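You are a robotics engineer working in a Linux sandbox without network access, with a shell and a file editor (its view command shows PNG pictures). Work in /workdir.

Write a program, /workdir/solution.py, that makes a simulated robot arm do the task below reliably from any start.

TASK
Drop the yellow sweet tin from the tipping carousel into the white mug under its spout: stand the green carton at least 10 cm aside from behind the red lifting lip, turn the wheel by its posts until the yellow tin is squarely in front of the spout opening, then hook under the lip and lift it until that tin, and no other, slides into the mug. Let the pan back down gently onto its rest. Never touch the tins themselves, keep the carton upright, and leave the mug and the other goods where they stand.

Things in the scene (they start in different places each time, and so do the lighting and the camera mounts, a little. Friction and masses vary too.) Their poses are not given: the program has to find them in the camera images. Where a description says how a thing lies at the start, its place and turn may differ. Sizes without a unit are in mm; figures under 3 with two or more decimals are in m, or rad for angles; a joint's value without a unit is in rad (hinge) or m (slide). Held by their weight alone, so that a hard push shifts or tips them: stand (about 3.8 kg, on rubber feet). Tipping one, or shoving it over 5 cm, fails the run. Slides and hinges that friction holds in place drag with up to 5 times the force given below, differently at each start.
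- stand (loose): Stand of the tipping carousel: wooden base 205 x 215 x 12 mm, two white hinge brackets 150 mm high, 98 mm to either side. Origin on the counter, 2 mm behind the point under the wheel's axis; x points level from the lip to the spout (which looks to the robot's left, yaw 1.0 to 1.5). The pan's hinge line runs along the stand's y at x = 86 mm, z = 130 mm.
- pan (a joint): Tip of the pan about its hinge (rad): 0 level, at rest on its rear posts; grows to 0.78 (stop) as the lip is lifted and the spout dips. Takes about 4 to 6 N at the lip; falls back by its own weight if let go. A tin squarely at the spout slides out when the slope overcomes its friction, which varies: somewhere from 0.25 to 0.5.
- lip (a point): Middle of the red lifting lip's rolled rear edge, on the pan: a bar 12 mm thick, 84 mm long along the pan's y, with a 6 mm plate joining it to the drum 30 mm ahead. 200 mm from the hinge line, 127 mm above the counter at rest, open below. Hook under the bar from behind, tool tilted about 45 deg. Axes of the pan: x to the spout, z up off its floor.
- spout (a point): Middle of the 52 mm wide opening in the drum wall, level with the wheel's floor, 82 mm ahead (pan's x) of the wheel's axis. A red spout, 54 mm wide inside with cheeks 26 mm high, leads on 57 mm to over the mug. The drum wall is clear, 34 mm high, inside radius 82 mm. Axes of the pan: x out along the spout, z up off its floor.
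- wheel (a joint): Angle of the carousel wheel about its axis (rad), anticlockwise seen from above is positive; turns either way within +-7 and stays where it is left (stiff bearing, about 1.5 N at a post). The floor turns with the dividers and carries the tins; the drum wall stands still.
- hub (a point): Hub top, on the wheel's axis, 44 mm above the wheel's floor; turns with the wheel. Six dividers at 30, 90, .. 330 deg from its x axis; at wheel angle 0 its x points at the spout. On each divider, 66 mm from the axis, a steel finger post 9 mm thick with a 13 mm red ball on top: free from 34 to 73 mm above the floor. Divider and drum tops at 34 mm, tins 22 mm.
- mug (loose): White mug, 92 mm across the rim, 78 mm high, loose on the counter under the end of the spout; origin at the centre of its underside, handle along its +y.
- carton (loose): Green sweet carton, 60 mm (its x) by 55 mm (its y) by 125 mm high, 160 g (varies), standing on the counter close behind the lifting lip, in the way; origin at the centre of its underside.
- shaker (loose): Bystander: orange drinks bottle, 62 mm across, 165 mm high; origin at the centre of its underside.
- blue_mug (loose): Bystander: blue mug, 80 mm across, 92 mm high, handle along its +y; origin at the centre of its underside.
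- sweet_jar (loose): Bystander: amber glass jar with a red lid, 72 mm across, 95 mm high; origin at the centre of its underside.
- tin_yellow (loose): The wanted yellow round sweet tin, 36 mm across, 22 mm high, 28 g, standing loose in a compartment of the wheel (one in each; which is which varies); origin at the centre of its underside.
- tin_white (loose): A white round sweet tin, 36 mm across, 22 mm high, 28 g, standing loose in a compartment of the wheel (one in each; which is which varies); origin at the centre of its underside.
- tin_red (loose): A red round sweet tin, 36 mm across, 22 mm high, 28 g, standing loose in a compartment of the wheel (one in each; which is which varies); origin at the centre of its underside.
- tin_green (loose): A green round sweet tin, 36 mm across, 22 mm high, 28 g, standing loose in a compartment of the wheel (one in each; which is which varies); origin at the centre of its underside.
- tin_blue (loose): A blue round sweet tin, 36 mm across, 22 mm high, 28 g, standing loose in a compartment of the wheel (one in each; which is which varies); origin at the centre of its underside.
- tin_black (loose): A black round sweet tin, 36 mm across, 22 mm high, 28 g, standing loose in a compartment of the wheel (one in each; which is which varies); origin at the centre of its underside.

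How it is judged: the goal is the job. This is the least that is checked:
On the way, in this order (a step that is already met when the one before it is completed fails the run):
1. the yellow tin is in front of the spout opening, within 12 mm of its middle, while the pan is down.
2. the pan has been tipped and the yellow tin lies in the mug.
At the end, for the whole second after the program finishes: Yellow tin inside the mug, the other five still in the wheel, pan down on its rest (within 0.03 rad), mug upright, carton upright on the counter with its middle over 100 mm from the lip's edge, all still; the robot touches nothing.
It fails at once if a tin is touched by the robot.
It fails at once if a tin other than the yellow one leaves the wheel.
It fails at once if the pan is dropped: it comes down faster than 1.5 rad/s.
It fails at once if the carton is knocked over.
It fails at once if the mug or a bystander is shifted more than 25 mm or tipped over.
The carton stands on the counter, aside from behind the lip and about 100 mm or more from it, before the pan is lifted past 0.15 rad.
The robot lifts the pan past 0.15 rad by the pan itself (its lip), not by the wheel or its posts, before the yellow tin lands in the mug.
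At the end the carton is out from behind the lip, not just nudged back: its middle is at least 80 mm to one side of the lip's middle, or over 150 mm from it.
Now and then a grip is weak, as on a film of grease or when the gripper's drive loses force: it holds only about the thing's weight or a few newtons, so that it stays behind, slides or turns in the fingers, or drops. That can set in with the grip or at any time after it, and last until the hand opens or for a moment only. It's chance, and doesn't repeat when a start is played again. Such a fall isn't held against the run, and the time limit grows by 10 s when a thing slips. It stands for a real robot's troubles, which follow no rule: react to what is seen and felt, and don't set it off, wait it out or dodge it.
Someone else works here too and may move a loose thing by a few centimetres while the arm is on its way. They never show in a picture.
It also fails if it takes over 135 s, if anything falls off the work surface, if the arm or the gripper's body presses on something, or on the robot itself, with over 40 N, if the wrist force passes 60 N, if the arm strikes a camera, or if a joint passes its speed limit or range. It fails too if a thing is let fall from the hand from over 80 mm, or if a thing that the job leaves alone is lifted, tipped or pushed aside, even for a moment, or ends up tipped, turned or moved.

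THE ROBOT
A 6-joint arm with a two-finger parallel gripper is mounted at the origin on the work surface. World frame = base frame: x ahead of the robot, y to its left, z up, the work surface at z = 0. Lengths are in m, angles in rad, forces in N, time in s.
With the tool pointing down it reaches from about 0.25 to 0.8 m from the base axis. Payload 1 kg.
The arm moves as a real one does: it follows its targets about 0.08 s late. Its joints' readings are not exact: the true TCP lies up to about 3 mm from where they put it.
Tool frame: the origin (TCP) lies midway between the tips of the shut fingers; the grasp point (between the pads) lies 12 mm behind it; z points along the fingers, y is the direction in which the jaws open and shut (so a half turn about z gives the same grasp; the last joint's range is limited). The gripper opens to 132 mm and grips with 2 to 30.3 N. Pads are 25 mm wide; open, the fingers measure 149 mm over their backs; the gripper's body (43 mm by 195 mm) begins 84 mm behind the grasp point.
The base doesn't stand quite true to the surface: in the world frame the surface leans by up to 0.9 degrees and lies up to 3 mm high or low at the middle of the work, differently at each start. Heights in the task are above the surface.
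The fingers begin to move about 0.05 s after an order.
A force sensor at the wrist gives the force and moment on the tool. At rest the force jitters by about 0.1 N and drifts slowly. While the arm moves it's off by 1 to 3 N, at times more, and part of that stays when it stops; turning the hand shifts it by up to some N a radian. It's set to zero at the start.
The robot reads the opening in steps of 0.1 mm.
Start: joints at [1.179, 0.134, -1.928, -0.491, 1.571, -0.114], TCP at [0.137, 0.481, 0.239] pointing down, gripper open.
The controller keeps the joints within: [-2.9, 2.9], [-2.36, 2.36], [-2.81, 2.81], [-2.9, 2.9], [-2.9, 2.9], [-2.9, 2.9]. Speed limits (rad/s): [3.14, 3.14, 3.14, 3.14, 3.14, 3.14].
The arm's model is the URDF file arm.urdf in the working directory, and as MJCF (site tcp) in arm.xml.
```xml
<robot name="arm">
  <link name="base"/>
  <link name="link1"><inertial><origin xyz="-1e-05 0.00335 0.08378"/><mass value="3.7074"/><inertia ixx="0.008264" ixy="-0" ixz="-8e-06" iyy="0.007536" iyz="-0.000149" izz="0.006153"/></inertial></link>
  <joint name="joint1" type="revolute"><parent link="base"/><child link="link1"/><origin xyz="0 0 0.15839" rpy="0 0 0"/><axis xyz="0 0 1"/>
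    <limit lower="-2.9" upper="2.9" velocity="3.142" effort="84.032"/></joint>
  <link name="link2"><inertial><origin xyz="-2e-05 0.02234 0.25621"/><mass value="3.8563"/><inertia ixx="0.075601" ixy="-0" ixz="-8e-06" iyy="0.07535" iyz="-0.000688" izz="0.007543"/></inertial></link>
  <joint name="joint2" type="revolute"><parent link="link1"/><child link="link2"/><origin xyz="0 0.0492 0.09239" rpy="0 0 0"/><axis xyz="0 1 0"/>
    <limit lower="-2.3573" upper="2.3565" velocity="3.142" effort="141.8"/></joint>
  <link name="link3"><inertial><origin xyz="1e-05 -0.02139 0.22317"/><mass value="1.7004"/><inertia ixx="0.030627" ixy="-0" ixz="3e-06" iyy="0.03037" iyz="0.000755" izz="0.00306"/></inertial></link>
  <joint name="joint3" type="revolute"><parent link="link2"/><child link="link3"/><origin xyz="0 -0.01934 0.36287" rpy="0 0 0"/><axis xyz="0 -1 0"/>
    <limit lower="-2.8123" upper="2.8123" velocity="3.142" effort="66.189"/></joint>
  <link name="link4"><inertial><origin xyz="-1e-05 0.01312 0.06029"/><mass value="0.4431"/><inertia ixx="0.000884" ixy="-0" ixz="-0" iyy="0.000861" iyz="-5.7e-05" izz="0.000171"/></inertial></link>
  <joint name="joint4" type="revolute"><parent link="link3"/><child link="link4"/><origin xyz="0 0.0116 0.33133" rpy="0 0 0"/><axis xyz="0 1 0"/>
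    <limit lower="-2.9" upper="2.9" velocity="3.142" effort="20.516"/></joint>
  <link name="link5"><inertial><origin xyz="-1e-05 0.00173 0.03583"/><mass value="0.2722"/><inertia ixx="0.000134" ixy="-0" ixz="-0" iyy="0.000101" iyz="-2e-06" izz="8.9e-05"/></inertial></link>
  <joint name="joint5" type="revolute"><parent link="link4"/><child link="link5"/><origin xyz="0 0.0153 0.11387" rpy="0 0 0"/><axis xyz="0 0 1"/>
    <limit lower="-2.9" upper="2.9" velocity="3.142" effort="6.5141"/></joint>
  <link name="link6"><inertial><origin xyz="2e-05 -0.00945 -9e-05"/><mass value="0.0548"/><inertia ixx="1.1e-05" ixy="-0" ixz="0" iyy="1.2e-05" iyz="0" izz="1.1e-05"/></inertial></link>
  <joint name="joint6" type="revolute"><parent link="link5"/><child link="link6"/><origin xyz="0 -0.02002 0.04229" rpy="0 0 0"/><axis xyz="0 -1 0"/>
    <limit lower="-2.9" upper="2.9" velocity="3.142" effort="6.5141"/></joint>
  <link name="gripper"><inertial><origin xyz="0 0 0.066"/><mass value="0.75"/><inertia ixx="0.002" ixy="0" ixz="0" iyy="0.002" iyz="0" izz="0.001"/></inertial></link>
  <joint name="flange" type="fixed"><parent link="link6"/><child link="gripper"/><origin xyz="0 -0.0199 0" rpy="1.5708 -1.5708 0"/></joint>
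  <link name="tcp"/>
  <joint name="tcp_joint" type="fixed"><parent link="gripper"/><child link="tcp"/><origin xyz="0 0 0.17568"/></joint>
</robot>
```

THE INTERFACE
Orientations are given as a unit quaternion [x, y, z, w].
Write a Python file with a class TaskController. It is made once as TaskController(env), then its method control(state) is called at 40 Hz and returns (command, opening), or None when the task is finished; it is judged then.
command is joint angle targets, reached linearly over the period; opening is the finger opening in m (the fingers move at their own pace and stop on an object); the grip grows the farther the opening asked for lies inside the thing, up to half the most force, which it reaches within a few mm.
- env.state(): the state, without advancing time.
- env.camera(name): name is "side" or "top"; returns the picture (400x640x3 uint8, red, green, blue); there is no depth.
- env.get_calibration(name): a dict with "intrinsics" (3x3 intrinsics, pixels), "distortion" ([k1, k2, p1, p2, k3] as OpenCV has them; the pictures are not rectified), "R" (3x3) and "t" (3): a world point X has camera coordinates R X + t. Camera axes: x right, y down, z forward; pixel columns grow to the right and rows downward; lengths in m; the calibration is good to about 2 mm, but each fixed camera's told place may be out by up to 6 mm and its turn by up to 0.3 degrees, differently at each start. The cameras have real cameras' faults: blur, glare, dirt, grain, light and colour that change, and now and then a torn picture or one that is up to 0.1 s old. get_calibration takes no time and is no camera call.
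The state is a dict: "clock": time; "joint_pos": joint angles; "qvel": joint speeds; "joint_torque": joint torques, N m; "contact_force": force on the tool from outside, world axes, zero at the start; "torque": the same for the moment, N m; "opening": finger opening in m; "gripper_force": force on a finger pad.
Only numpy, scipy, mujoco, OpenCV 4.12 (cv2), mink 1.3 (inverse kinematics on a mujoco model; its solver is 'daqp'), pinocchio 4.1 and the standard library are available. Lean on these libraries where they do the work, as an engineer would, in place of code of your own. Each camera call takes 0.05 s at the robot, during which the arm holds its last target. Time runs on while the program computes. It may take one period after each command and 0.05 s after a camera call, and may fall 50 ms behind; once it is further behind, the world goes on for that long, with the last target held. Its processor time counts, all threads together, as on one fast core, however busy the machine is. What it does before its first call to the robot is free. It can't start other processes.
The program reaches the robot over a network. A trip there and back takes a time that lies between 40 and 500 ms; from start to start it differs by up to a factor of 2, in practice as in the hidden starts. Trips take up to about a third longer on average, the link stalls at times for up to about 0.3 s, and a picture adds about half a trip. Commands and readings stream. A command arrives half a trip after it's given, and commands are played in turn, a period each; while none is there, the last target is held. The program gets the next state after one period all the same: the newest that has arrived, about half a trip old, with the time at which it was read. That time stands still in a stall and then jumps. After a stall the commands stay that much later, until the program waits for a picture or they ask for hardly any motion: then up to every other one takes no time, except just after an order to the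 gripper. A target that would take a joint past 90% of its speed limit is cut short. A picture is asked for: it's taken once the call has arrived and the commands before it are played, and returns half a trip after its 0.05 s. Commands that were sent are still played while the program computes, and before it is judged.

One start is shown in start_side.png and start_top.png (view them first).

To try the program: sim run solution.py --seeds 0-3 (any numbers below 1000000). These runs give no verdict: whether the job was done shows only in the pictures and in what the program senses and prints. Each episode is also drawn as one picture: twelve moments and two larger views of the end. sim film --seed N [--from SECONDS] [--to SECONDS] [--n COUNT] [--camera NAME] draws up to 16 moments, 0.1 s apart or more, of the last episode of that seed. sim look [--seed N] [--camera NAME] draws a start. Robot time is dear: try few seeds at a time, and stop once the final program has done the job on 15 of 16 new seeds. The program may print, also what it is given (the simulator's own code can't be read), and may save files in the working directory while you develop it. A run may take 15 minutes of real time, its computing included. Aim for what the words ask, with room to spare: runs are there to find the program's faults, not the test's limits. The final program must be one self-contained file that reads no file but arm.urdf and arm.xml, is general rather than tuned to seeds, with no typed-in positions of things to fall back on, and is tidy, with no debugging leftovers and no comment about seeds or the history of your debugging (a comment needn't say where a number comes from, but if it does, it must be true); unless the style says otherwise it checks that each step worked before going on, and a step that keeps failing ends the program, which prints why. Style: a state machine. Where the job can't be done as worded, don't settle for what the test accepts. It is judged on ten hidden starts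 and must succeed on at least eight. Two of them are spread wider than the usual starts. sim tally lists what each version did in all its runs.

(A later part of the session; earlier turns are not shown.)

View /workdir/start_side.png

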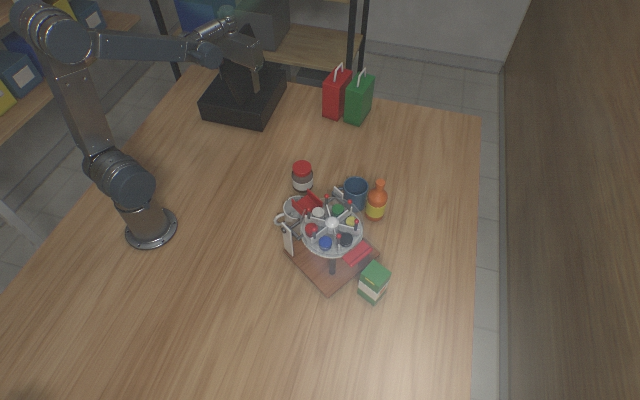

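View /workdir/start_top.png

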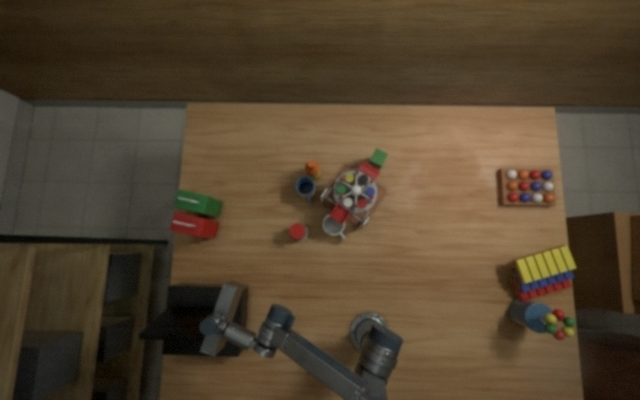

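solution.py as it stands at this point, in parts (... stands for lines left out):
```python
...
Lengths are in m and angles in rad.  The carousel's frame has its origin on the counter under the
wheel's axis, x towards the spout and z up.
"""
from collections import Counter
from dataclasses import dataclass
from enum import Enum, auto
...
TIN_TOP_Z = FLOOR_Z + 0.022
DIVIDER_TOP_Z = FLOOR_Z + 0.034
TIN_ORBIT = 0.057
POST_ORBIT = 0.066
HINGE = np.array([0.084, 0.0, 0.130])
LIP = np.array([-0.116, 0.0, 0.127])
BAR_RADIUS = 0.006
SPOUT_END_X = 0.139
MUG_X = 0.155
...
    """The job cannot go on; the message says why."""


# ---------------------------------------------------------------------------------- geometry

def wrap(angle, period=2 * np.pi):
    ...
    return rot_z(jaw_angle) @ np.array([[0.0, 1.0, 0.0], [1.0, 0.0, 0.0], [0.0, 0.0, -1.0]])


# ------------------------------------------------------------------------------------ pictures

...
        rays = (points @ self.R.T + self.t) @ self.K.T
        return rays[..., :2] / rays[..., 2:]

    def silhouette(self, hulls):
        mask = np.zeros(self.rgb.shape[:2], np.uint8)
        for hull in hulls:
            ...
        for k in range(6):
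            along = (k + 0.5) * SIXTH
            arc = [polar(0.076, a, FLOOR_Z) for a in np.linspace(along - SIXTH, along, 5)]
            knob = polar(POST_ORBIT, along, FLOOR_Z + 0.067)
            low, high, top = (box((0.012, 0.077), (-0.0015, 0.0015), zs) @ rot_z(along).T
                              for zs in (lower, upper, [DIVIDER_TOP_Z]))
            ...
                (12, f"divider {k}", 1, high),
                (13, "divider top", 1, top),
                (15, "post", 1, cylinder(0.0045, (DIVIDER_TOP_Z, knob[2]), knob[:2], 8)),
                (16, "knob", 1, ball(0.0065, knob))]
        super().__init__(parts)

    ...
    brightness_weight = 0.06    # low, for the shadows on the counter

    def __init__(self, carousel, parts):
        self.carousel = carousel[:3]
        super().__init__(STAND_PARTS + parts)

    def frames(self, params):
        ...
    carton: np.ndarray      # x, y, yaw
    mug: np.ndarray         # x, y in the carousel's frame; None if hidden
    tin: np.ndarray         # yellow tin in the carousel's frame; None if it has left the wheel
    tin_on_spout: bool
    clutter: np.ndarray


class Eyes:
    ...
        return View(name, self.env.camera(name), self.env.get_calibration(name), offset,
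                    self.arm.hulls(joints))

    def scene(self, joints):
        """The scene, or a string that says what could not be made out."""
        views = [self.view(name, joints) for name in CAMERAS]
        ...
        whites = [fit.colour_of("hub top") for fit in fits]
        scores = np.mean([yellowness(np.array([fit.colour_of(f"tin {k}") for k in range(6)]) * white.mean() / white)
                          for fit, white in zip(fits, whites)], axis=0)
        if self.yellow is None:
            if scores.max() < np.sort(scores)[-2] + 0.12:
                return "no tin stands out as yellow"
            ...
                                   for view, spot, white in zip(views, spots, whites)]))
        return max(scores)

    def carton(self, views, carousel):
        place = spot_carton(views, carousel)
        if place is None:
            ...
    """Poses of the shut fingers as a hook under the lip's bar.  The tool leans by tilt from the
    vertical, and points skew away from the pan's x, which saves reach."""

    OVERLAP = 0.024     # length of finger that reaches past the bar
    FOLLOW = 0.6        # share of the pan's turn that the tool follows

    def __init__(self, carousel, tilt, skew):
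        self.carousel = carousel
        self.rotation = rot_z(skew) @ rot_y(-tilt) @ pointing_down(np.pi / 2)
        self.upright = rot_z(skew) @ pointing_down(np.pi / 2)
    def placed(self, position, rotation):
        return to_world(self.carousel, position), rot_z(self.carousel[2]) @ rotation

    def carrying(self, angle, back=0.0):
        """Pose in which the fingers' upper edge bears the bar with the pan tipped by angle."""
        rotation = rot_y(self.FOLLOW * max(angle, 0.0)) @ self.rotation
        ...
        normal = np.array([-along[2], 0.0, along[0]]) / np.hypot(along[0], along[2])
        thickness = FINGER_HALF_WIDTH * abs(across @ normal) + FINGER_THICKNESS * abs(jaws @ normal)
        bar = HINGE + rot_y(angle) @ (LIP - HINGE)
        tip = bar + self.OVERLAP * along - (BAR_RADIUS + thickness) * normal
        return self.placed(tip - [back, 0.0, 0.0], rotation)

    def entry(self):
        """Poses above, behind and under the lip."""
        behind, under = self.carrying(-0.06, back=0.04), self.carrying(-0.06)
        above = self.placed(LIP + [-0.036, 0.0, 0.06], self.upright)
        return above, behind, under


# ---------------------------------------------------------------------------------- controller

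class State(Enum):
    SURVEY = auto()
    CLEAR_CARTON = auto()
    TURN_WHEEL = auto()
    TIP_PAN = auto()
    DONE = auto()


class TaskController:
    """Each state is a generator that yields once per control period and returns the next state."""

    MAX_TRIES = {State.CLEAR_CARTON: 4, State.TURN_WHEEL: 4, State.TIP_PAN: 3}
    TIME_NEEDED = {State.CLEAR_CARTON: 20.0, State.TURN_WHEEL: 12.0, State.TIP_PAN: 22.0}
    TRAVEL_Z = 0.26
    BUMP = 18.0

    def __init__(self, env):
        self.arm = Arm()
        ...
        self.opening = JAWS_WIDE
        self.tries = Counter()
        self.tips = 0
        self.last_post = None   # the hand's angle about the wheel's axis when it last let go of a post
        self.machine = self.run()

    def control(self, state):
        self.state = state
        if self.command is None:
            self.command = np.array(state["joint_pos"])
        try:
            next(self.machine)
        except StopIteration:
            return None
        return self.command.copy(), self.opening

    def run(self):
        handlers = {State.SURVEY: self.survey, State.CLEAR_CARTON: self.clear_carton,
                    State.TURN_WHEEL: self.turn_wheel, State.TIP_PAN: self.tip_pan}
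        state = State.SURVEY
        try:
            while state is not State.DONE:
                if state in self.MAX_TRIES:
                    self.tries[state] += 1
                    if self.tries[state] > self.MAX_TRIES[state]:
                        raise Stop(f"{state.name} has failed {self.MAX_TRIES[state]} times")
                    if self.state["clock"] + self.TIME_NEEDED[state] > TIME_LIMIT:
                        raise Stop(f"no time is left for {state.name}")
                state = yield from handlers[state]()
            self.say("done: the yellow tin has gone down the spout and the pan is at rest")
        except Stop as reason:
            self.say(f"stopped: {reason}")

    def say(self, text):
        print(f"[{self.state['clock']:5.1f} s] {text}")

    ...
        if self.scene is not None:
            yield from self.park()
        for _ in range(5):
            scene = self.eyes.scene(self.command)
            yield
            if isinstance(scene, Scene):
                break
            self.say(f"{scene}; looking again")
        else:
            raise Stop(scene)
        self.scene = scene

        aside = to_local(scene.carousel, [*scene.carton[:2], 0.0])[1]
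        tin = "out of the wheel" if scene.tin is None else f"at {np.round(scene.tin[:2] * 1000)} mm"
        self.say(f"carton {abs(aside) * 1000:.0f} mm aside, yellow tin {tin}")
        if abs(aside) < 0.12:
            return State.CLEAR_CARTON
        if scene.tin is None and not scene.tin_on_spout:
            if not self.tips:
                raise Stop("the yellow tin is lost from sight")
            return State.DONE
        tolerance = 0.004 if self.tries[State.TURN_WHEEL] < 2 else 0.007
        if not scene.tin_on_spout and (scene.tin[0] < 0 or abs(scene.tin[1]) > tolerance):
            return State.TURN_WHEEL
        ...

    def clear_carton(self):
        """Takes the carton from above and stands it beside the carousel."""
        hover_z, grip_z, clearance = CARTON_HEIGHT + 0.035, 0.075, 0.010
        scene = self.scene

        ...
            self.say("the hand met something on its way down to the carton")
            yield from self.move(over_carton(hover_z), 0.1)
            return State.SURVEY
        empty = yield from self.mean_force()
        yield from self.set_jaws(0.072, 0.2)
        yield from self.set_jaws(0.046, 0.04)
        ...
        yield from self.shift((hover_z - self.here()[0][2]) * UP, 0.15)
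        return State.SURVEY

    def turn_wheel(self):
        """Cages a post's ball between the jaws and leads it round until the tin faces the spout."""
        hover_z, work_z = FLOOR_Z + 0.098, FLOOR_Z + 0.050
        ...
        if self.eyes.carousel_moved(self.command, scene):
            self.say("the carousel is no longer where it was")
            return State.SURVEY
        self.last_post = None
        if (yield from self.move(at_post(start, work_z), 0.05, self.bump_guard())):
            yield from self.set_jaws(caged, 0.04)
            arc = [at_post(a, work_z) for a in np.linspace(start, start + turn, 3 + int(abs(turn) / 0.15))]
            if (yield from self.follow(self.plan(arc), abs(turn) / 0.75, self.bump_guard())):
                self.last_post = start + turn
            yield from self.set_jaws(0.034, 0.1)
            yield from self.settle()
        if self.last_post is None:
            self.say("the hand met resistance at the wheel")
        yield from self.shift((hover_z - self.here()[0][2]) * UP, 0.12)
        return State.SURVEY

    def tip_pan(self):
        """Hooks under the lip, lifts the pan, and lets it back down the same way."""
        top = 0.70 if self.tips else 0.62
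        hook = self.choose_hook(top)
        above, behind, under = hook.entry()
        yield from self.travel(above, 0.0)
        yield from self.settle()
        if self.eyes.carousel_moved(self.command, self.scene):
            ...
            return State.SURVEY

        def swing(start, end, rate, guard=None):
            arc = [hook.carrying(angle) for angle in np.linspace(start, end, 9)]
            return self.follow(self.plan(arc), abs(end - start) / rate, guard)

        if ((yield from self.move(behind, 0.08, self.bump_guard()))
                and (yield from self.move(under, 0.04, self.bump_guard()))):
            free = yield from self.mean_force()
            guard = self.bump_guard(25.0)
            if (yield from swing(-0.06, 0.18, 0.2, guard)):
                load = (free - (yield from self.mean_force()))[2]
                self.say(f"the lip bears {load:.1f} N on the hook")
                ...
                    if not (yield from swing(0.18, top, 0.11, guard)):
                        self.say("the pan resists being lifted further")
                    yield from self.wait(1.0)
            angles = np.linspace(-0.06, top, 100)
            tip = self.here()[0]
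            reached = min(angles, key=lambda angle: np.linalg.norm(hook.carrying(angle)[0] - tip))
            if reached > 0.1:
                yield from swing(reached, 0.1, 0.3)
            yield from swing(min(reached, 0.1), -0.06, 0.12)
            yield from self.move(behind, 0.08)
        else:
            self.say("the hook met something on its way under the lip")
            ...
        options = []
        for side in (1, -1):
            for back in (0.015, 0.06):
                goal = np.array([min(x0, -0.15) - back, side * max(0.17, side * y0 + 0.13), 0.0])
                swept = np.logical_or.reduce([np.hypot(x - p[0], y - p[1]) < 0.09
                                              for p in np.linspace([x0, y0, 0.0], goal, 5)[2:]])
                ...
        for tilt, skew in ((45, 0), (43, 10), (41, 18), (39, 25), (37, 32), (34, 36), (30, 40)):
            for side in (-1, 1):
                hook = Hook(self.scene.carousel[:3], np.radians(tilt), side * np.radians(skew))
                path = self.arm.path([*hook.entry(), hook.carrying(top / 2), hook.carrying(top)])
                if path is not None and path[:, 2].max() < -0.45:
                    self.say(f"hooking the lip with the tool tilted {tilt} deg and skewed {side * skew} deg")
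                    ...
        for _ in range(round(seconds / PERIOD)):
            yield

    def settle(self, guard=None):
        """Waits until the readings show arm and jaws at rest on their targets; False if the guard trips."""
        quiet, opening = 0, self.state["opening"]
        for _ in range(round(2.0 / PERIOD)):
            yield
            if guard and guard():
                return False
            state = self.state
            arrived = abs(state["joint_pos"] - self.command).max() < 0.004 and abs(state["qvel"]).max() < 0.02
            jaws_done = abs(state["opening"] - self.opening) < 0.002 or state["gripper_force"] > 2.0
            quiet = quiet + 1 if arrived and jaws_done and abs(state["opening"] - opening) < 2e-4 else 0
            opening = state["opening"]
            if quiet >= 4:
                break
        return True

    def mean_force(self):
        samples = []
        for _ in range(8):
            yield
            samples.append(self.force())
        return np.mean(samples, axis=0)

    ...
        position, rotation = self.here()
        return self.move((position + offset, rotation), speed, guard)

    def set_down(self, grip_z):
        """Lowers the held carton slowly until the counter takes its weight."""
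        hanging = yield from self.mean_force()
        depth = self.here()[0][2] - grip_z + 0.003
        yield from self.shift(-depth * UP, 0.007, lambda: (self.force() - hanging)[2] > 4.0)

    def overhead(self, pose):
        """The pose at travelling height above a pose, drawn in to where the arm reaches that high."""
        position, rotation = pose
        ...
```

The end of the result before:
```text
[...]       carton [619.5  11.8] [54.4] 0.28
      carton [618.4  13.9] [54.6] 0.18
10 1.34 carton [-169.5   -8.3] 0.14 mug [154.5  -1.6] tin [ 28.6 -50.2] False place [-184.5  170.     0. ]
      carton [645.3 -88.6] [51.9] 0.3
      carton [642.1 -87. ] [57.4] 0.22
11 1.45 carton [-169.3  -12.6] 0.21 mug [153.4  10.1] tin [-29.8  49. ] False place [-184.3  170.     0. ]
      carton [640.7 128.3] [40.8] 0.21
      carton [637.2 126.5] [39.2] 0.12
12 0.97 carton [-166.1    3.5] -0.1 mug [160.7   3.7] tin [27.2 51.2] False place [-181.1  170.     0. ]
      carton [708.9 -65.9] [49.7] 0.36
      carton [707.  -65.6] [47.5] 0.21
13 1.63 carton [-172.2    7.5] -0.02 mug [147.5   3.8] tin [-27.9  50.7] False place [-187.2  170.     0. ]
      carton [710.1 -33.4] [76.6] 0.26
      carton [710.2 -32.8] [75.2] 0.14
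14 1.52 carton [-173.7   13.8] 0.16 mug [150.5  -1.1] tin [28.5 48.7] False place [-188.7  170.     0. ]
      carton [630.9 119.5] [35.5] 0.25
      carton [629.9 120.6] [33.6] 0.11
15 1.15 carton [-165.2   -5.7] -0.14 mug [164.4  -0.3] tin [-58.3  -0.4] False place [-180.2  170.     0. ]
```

```bash
cd /workdir; time sim run dev.py --seeds 0-0
```

```text
seed 0: ran (77.33 s, 1.99 s of it while the program computed)
  peaks (forces smoothed over 0.04 s; joint_speed as a share of its limit): {'wrist_N': 11.29, 'joint_speed': 0.45}
  printed:
    [  1.4 s] carton 10 mm aside, yellow tin at [ 29. -50.] mm
    [ 10.5 s] carton gripped at 55.0 mm, load 1.3 N
    [ 23.1 s] carton 171 mm aside, yellow tin at [ 29. -50.] mm
    [ 23.1 s] turning the wheel by 60 deg
    [ 37.6 s] carton 170 mm aside, yellow tin at [57. -6.] mm
    [ 37.6 s] turning the wheel by 6 deg
    [ 51.0 s] carton 171 mm aside, yellow tin at [58.  2.] mm
    [ 51.0 s] hooking the lip with the tool tilted 43 deg and skewed -10 deg
    [ 60.4 s] the lip bears 4.7 N on the hook
    [ 75.7 s] carton 171 mm aside, yellow tin out of the wheel
    [ 75.7 s] done: the yellow tin has gone down the spout and the pan is at rest
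    key 554245
seed 0 drawn, picture: /workdir/pics/film_17_0.png
1 run

real	2m13.702s
user	0m0.063s
sys	0m0.009s
```

View /workdir/pics/film_17_0.png

```bash
cd /workdir; cat > plot.py <<'E'
import sys,pickle,numpy as np,cv2
from solution import *
d=pickle.load(open(f'data/r_{sys.argv[1]}.pkl','rb'));a=Arm()
t0,t1=(float(sys.argv[2]),float(sys.argv[3])) if len(sys.argv)>2 else (0,999)
L=[l for l in d['log'] if t0<=l[0]['clock']<=t1]
t=np.array([l[0]['clock'] for l in L]);F=np.array([l[0]['contact_force'] for l in L])
P=np.array([a.pose(l[0]['joint_pos'])[0] for l in L]);C=np.array([a.pose(l[1])[0] for l in L])
rows=[('F',F),('tcp z',np.c_[P[:,2],C[:,2]]),('err mm',np.clip((P-C)*1e3,-3,3)),('open',np.array([[l[0]['opening'],l[2]] for l in L])),('gripF',np.array([[l[0]['gripper_force']] for l in L]))]
W,H=1700,220;im=np.full((H*len(rows),W,3),255,'u1')
for r,(n,Y) in enumerate(rows):
    lo,hi=Y.min(),Y.max()+1e-9
    X=(t-t[0])/(t[-1]-t[0])*(W-80)+70
    for v in np.linspace(lo,hi,5):
        y=int(r*H+H-15-(v-lo)/(hi-lo)*(H-30));cv2.line(im,(70,y),(W,y),(220,220,220));cv2.putText(im,f'{v:.3g}',(0,y),0,.45,(0,0,0))
    for k in range(Y.shape[1]):
        cv2.polylines(im,[np.c_[X,r*H+H-15-(Y[:,k]-lo)/(hi-lo)*(H-30)].astype('i4')],False,[(0,0,220),(0,150,0),(220,0,0)][k])
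    cv2.putText(im,n,(80,r*H+25),0,.6,(0,0,0))
for s in np.arange(np.ceil(t[0]),t[-1],5 if t[-1]-t[0]>30 else 1):
    x=int((s-t[0])/(t[-1]-t[0])*(W-80)+70);cv2.putText(im,f'{s:.0f}',(x,H),0,.45,(0,0,0));cv2.line(im,(x,0),(x,H*5),(235,235,235))
cv2.imwrite('a.png',im)
T=[]
for tt,n,p,q in d['pics']:
    x,y=(230,130) if n=='side' else (230,110)
    z=cv2.resize(p[y:y+200,x:x+200][...,::-1],(400,400),interpolation=cv2.INTER_CUBIC);cv2.putText(z,f'{tt:.1f}',(5,20),0,.6,(255,255,255),2);T.append(z)
while len(T)%4:T.append(T[0]*0)
cv2.imwrite('b.png',np.vstack([np.hstack(T[i:i+4]) for i in range(0,len(T),4)]))
E
python plot.py 554245
```

View /workdir/a.png

View /workdir/b.png

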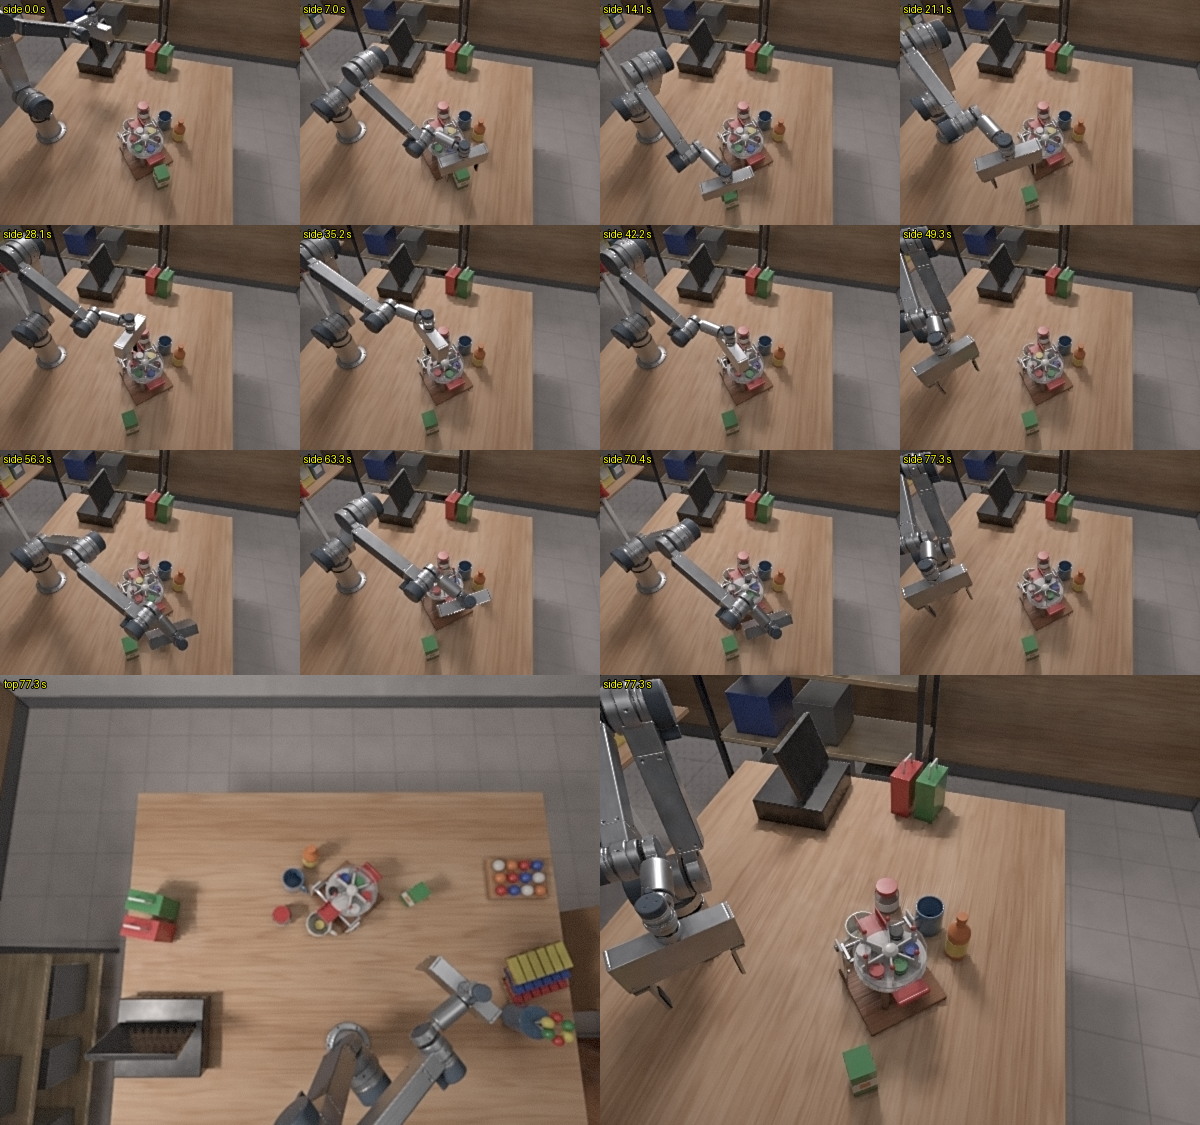

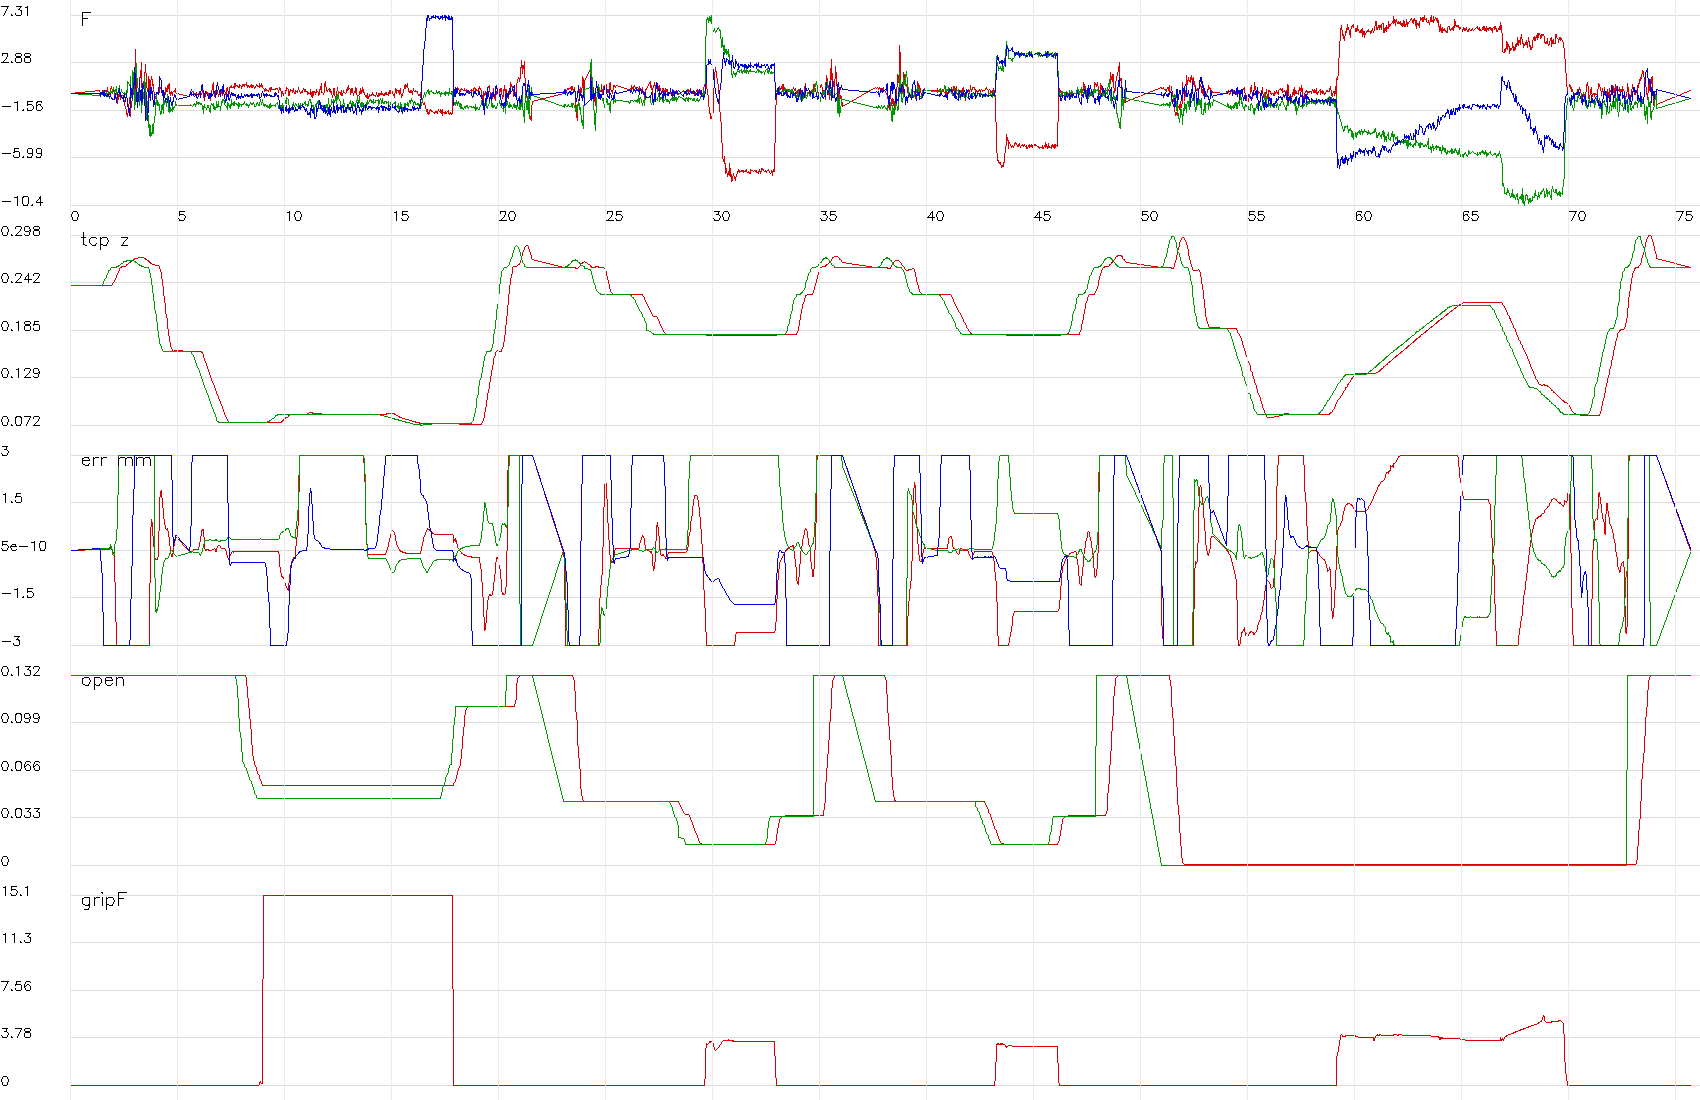

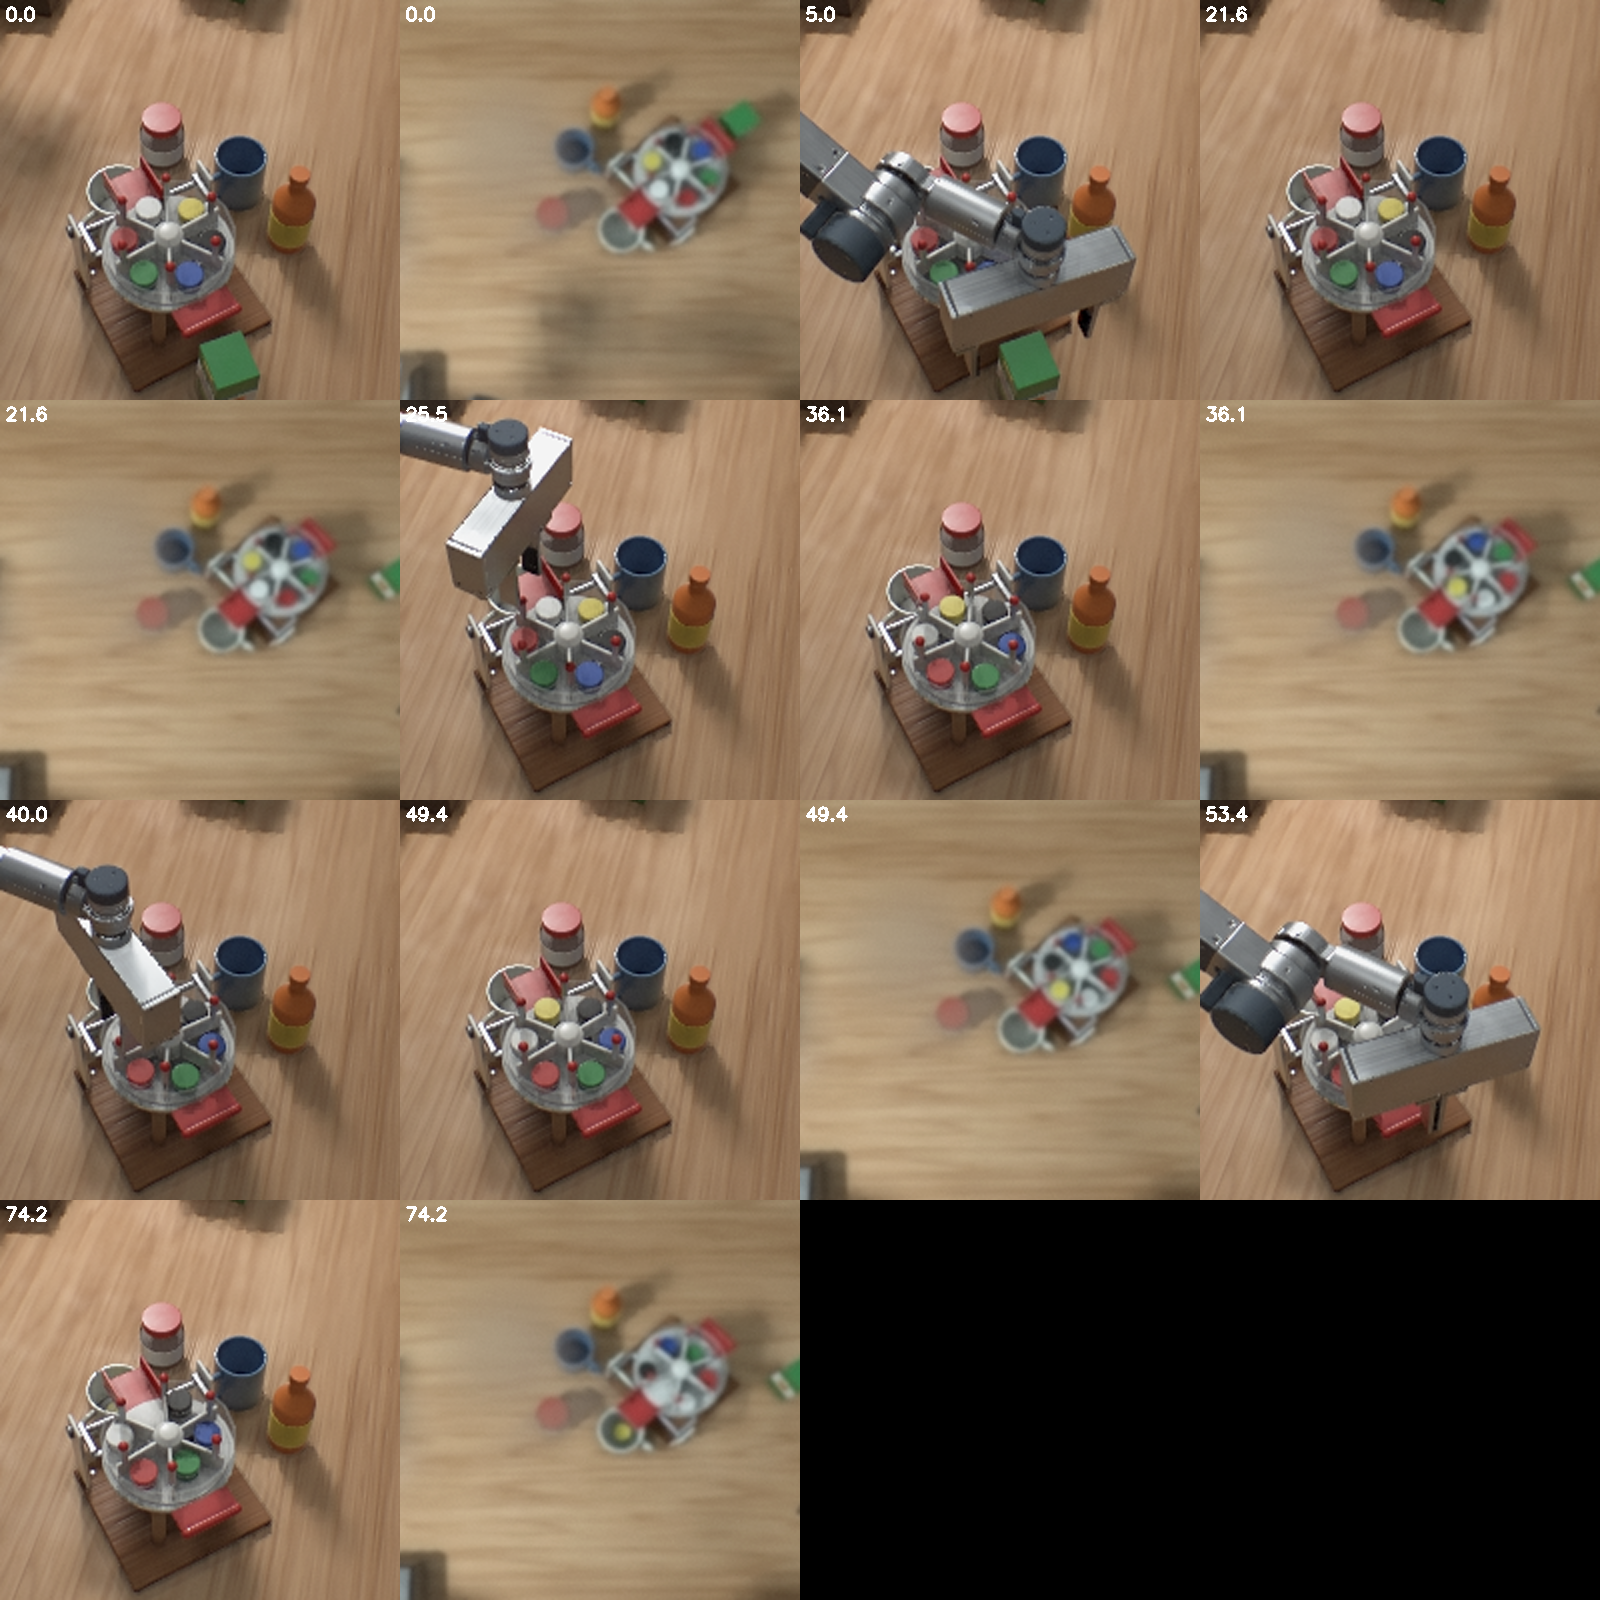

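```bash
cd /workdir; python - <<'E'
s=open('solution.py').read()
def rep(a,b):
    global s
    assert s.count(a)==1,(s.count(a),a)
    s=s.replace(a,b)
def between(a,b,new):
    global s
    i=s.index(a);j=s.index(b,i);s=s[:i]+new+s[j:]
rep('from collections import Counter','from collections import Counter, deque')
rep('''    tin_on_spout: bool
''','''    tin_on_spout: bool
    tin_in_mug: bool
''')
rep('def scene(self, joints):','def scene(self, joints, tipped):')
between('        if self.yellow is None:','    def carton(self','''        tins = to_local(carousel, self.model.tins(carousel))
        if not tipped:
            if scores.max() < np.sort(scores)[-2] + 0.12:
                return "no tin stands out as yellow"
            self.yellow = scores.max()
        # Once the pan has been tipped, only the compartment at the spout can hold the wanted tin.
        wanted = tins[:, 0].argmax() if tipped else scores.argmax()

        def yellow_at(spots, cameras):
            patch = cylinder(0.009, [0.0], sides=8)
            looks = [yellowness(views[n].colour_at(to_world(carousel, spots[:, None] + patch))
                                * whites[n].mean() / whites[n]) for n in cameras]
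            return tipped and np.mean(looks, axis=0).max() > 0.45 * self.yellow

        mug = fit_mug(views[1], carousel)
        grid = np.linspace(-0.02, 0.02, 7)
        return Scene(
            carousel, carton, mug,
            tin=tins[wanted] if scores[wanted] > 0.45 * self.yellow else None,
            tin_on_spout=yellow_at(box(np.arange(0.085, SPOUT_END_X, 0.006), [0], [TIN_TOP_Z]), (0, 1)),
            tin_in_mug=mug is not None and yellow_at(box(mug[0] + grid, mug[1] + grid, [0.025]), (1,)),
            clutter=clutter_plan(views))

''')
rep('''    def silhouette(self''','''    def colour_at(self, patches):
        """Mean colour of each patch of world points."""
        return cv2.remap(self.rgb, self.project(patches).astype(np.float32), None, cv2.INTER_LINEAR).mean(1)

    def silhouette(self''')
between('    OVERLAP = 0.024','    def __init__(self, carousel, tilt','''    # Length of finger past the bar: going in, at the top, and back at rest.  Drawing the finger out
    # a little all the way makes its friction help bear the pan instead of wedging it.
    OVERLAPS = (0.036, 0.031, 0.026)
    FOLLOW = 0.6        # share of the pan's turn that the tool follows
    CLEAR = -0.06       # the "pan angle" at which the hook is clear below the bar

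''')
rep('''        self.carousel = carousel
        self.rotation''','''        self.carousel, self.tilt = carousel, tilt
        self.rotation''')
rep('def carrying(self, angle, back=0.0):','def carrying(self, angle, overlap, back=0.0):')
rep('self.OVERLAP * along','overlap * along')
between('    def entry(self)','# -----------','''    def entry(self):
        """Poses above, behind and under the lip."""
        overlap = self.OVERLAPS[0]
        above = self.placed(LIP + [-0.036, 0.0, 0.06], self.upright)
        behind = self.carrying(self.CLEAR, overlap, back=overlap * np.sin(self.tilt) + 0.02)
        return above, behind, self.carrying(self.CLEAR, overlap)

    def arc(self, start, end, top):
        """Poses that take the pan from one angle to another, in a lift that goes up to top."""
        overlaps = self.OVERLAPS[0 if end > start else 2], self.OVERLAPS[1]
        return [self.carrying(angle, np.interp(angle, (self.CLEAR, top), overlaps))
                for angle in np.linspace(start, end, 9)]

    def angle_at(self, position, top):
        return min(np.linspace(self.CLEAR, top, 100),
                   key=lambda angle: np.linalg.norm(self.carrying(angle, self.OVERLAPS[1])[0] - position))


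''')
rep('''TIME_NEEDED = {State.CLEAR_CARTON: 20.0, State.TURN_WHEEL: 12.0, State.TIP_PAN: 22.0}''','''TIME_NEEDED = {State.SURVEY: 7.0, State.CLEAR_CARTON: 22.0, State.TURN_WHEEL: 14.0, State.TIP_PAN: 25.0}''')
rep("# the hand's angle about the wheel's axis when it last let go of a post","# angle about the wheel's axis at which the hand last left a post")
between('                if state in self.MAX_TRIES:','        except Stop as','''                self.tries[state] += 1
                if self.tries[state] > self.MAX_TRIES.get(state, np.inf):
                    raise Stop(f"{state.name} has failed {self.MAX_TRIES[state]} times")
                self.need_time(state)
                state = yield from handlers[state]()
''')
rep('''    def say(self''','''    def need_time(self, state):
        if self.state["clock"] + self.TIME_NEEDED[state] > TIME_LIMIT:
            raise Stop(f"no time is left for {state.name}")

    def say(self''')
rep('self.eyes.scene(self.command)','self.eyes.scene(self.command, tipped=self.tips > 0)')
rep('''; looking again")
''','''; looking again")
            self.need_time(State.SURVEY)
''')
rep('abs(aside) < 0.12','abs(aside) < 0.14')
between('            if not self.tips:\n                raise Stop("the yellow tin is lost','            return State.DONE','''            self.say("done: the yellow tin lies in the mug" if scene.tin_in_mug else
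                     "finished: the yellow tin has gone down the spout, but cannot be seen in the mug")
''')
rep('0.004 if self.tries[State.TURN_WHEEL] < 2 else 0.007','0.005 if self.tries[State.TURN_WHEEL] < 2 else 0.007')
between('        empty = yield from self.mean_force()','    def turn_wheel','''        load = yield from self.pick_up(grip_z, self.MIN_CARTON_LOAD)
        if load is None:
            load = yield from self.pick_up(grip_z, self.MIN_CARTON_LOAD - 0.3)
        if load is not None:
            if not (yield from self.carry(np.r_[target - scene.carton[:2], 0.0], load)):
                self.say("the carton slips or is caught; setting it down")
            yield from self.put_down(grip_z)
        yield from self.set_jaws(0.11, 0.2)
        yield from self.settle()
        yield from self.shift((hover_z - self.here()[0][2]) * UP, 0.15)
        return State.SURVEY

''')
rep('hover_z, grip_z, clearance = CARTON_HEIGHT + 0.035, 0.075, 0.010','hover_z, grip_z = CARTON_HEIGHT + 0.035, 0.075')
rep('''    BUMP = 18.0
''','''    BUMP = 18.0             # N of unexpected force that halts a move
    MIN_CARTON_LOAD = 0.6   # N that show the carton hangs in the fingers
''')
between('        self.last_post = None\n        if (yield from self.move(at_post','        if self.last_post is None:','''        self.last_post = None
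        if (yield from self.move(at_post(start, work_z), 0.05, self.bump_guard())):
            guard = self.bump_guard()
            yield from self.set_jaws(caged, 0.04)
            # The wrist gives under the bearing's drag, so a second leg makes up what the first lacks.
            hand, lacking = start, turn
            for _ in range(2):
                angles = np.linspace(hand, hand + lacking, 3 + int(abs(lacking) / 0.15))
                arc = self.plan([at_post(angle, work_z) for angle in angles])
                if not (yield from self.follow(arc, abs(lacking) / 0.75, guard)):
                    break
                position, rotation = self.arm.pose(self.state["joint_pos"])
                x, y, _ = position - (KNOB_Z - work_z) * rotation[:, 2] - np.r_[scene.carousel[:2], 0.0]
                play = np.sign(turn) * (caged / 2 - KNOB_RADIUS) / POST_ORBIT
                hand, lacking = angles[-1], wrap(start + turn + play - np.arctan2(y, x))
            else:
                self.last_post = start + turn
            yield from self.set_jaws(0.034, 0.1)
            yield from self.settle()
''')
rep('POST_ORBIT = 0.066\n','POST_ORBIT = 0.066\nKNOB_Z = FLOOR_Z + 0.067\nKNOB_RADIUS = 0.0065\n')
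rep('along, FLOOR_Z + 0.067)','along, KNOB_Z)');rep('ball(0.0065, knob)','ball(KNOB_RADIUS, knob)')
rep('0.70 if self.tips else 0.62','0.72 if self.tips else 0.66')
rep('''            arc = [hook.carrying(angle) for angle in np.linspace(start, end, 9)]
            return self.follow(self.plan(arc), abs''','''            return self.follow(self.plan(hook.arc(start, end, top)), abs''')
rep('swing(-0.06, 0.18','swing(hook.CLEAR, 0.18')
between('            angles = np.linspace(-0.06, top, 100)','            if reached > 0.1','''            reached = hook.angle_at(self.here()[0], top)
''')
rep('''            if reached > 0.1:
                yield from swing(reached, 0.1, 0.3)
            yield from swing(min(reached, 0.1), -0.06, 0.12)
''','''            if reached > 0.15:
                yield from swing(reached, 0.15, 0.25)
            yield from swing(min(reached, 0.15), hook.CLEAR, 0.14)
''')
rep('hook.carrying(top / 2), hook.carrying(top)]','*hook.arc(hook.CLEAR, top, top)[4::4]]')
rep('side * max(0.17, side * y0 + 0.13)','side * 0.18')
between('    def settle(self','    def mean_force','''    def settle(self, guard=None):
        """Waits until the readings show arm and jaws at rest at their targets; False if the guard trips."""
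        recent, clock = deque(maxlen=6), None
        for _ in range(round(2.0 / PERIOD)):
            yield
            if guard and guard():
                return False
            state = self.state
            if state["clock"] == clock:
                continue
            clock = state["clock"]
            recent.append(np.r_[state["joint_pos"], 3 * state["opening"]])
            still = len(recent) == recent.maxlen and np.ptp(recent, axis=0).max() < 6e-4
            arrived = abs(state["joint_pos"] - self.command) < [0.003, 0.003, 0.005, 0.03, 0.05, 0.03]
            jaws_done = abs(state["opening"] - self.opening) < 0.002 or (
                state["gripper_force"] > 0.5 and state["opening"] > self.opening)
            if still and arrived.all() and jaws_done:
                break
        return True

''')
between('    def set_down(self','    def overhead','''    def grip_guard(self):
        width = self.state["opening"]
        return lambda: self.state["gripper_force"] < 6.0 or abs(self.state["opening"] - width) > 0.003

    def pick_up(self, grip_z, min_load):
        """Grips the carton and lifts it just clear of the counter, so that it would not topple if it
        fell.  Returns the load felt, or lets go again and returns None."""
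        empty = yield from self.mean_force()
        yield from self.set_jaws(0.072, 0.2)
        yield from self.set_jaws(0.046, 0.04)
        yield from self.settle()
        width = self.state["opening"]
        if abs(width - 2 * CARTON_HALF) > 0.007:
            self.say(f"the jaws closed to {width * 1000:.0f} mm, not on the carton's sides")
        else:
            firm = yield from self.shift(0.010 * UP, 0.02, self.grip_guard())
            load = (empty - (yield from self.mean_force()))[2]
            self.say(f"carton gripped at {width * 1000:.1f} mm, load {load:.1f} N")
            if firm and load > min_load:
                return load
            self.say("the grip is weak; letting go")
        yield from self.put_down(grip_z)
        return None

    def carry(self, offset, load):
        """Moves the held carton level; False if it is caught, or its grip or its weight is lost."""
        weak, bumped = self.grip_guard(), self.bump_guard(10.0)
        hanging = (yield from self.mean_force())[2]
        recent = deque([hanging] * 10, maxlen=10)

        def trouble():
            recent.append(self.force()[2])
            return weak() or bumped() or np.median(recent) - hanging > max(0.75 * load, 1.0)

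        return (yield from self.shift(offset, 0.06, trouble))

    def put_down(self, grip_z):
        """Lowers the carton slowly until the counter takes its weight, and lets go."""
        hanging = yield from self.mean_force()
        depth = self.here()[0][2] - grip_z + 0.003
        yield from self.shift(-depth * UP, 0.007, lambda: (self.force() - hanging)[2] > 3.0)
        yield from self.set_jaws(0.075, 0.05)
        yield from self.settle()

''')
open('solution.py','w').write(s)
E
cat solution.py devtail.py > dev.py
python - <<'E'
import pickle,numpy as np
np.set_printoptions(precision=4,suppress=True,linewidth=200)
d=pickle.load(open('/workdir/data/r_554245.pkl','rb'))
for t in(1.5,7.7,17.2,32,45,60.5,66,71):
    i=np.argmin([abs(l[0]['clock']-t) for l in d['log']]);L=d['log'][i:i+6]
    print(t,L[0][0]['joint_pos']-L[0][1],np.ptp([l[0]['joint_pos'] for l in L],axis=0).max().round(5))
E
```

```text
1.5 [ 0.      0.0014 -0.0017 -0.0032  0.      0.    ] 1e-05
7.7 [ 0.0004  0.0005 -0.0002 -0.0002  0.      0.0001] 1e-05
17.2 [-0.      0.0009  0.0001 -0.0032 -0.0001  0.    ] 1e-05
32 [ 0.0063 -0.0032 -0.0082 -0.0004  0.0028  0.0013] 1e-05
45 [ 0.0014 -0.0027 -0.0066 -0.0024  0.0001 -0.0001] 1e-05
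60.5 [-0.0014 -0.0005  0.0029 -0.001   0.0008 -0.0005] 1e-05
66 [-0.0024 -0.0023  0.004  -0.0019 -0.0005 -0.0003] 1e-05
71 [ 0.0034 -0.0149 -0.0455 -0.0084  0.0146 -0.0054] 0.06272
```

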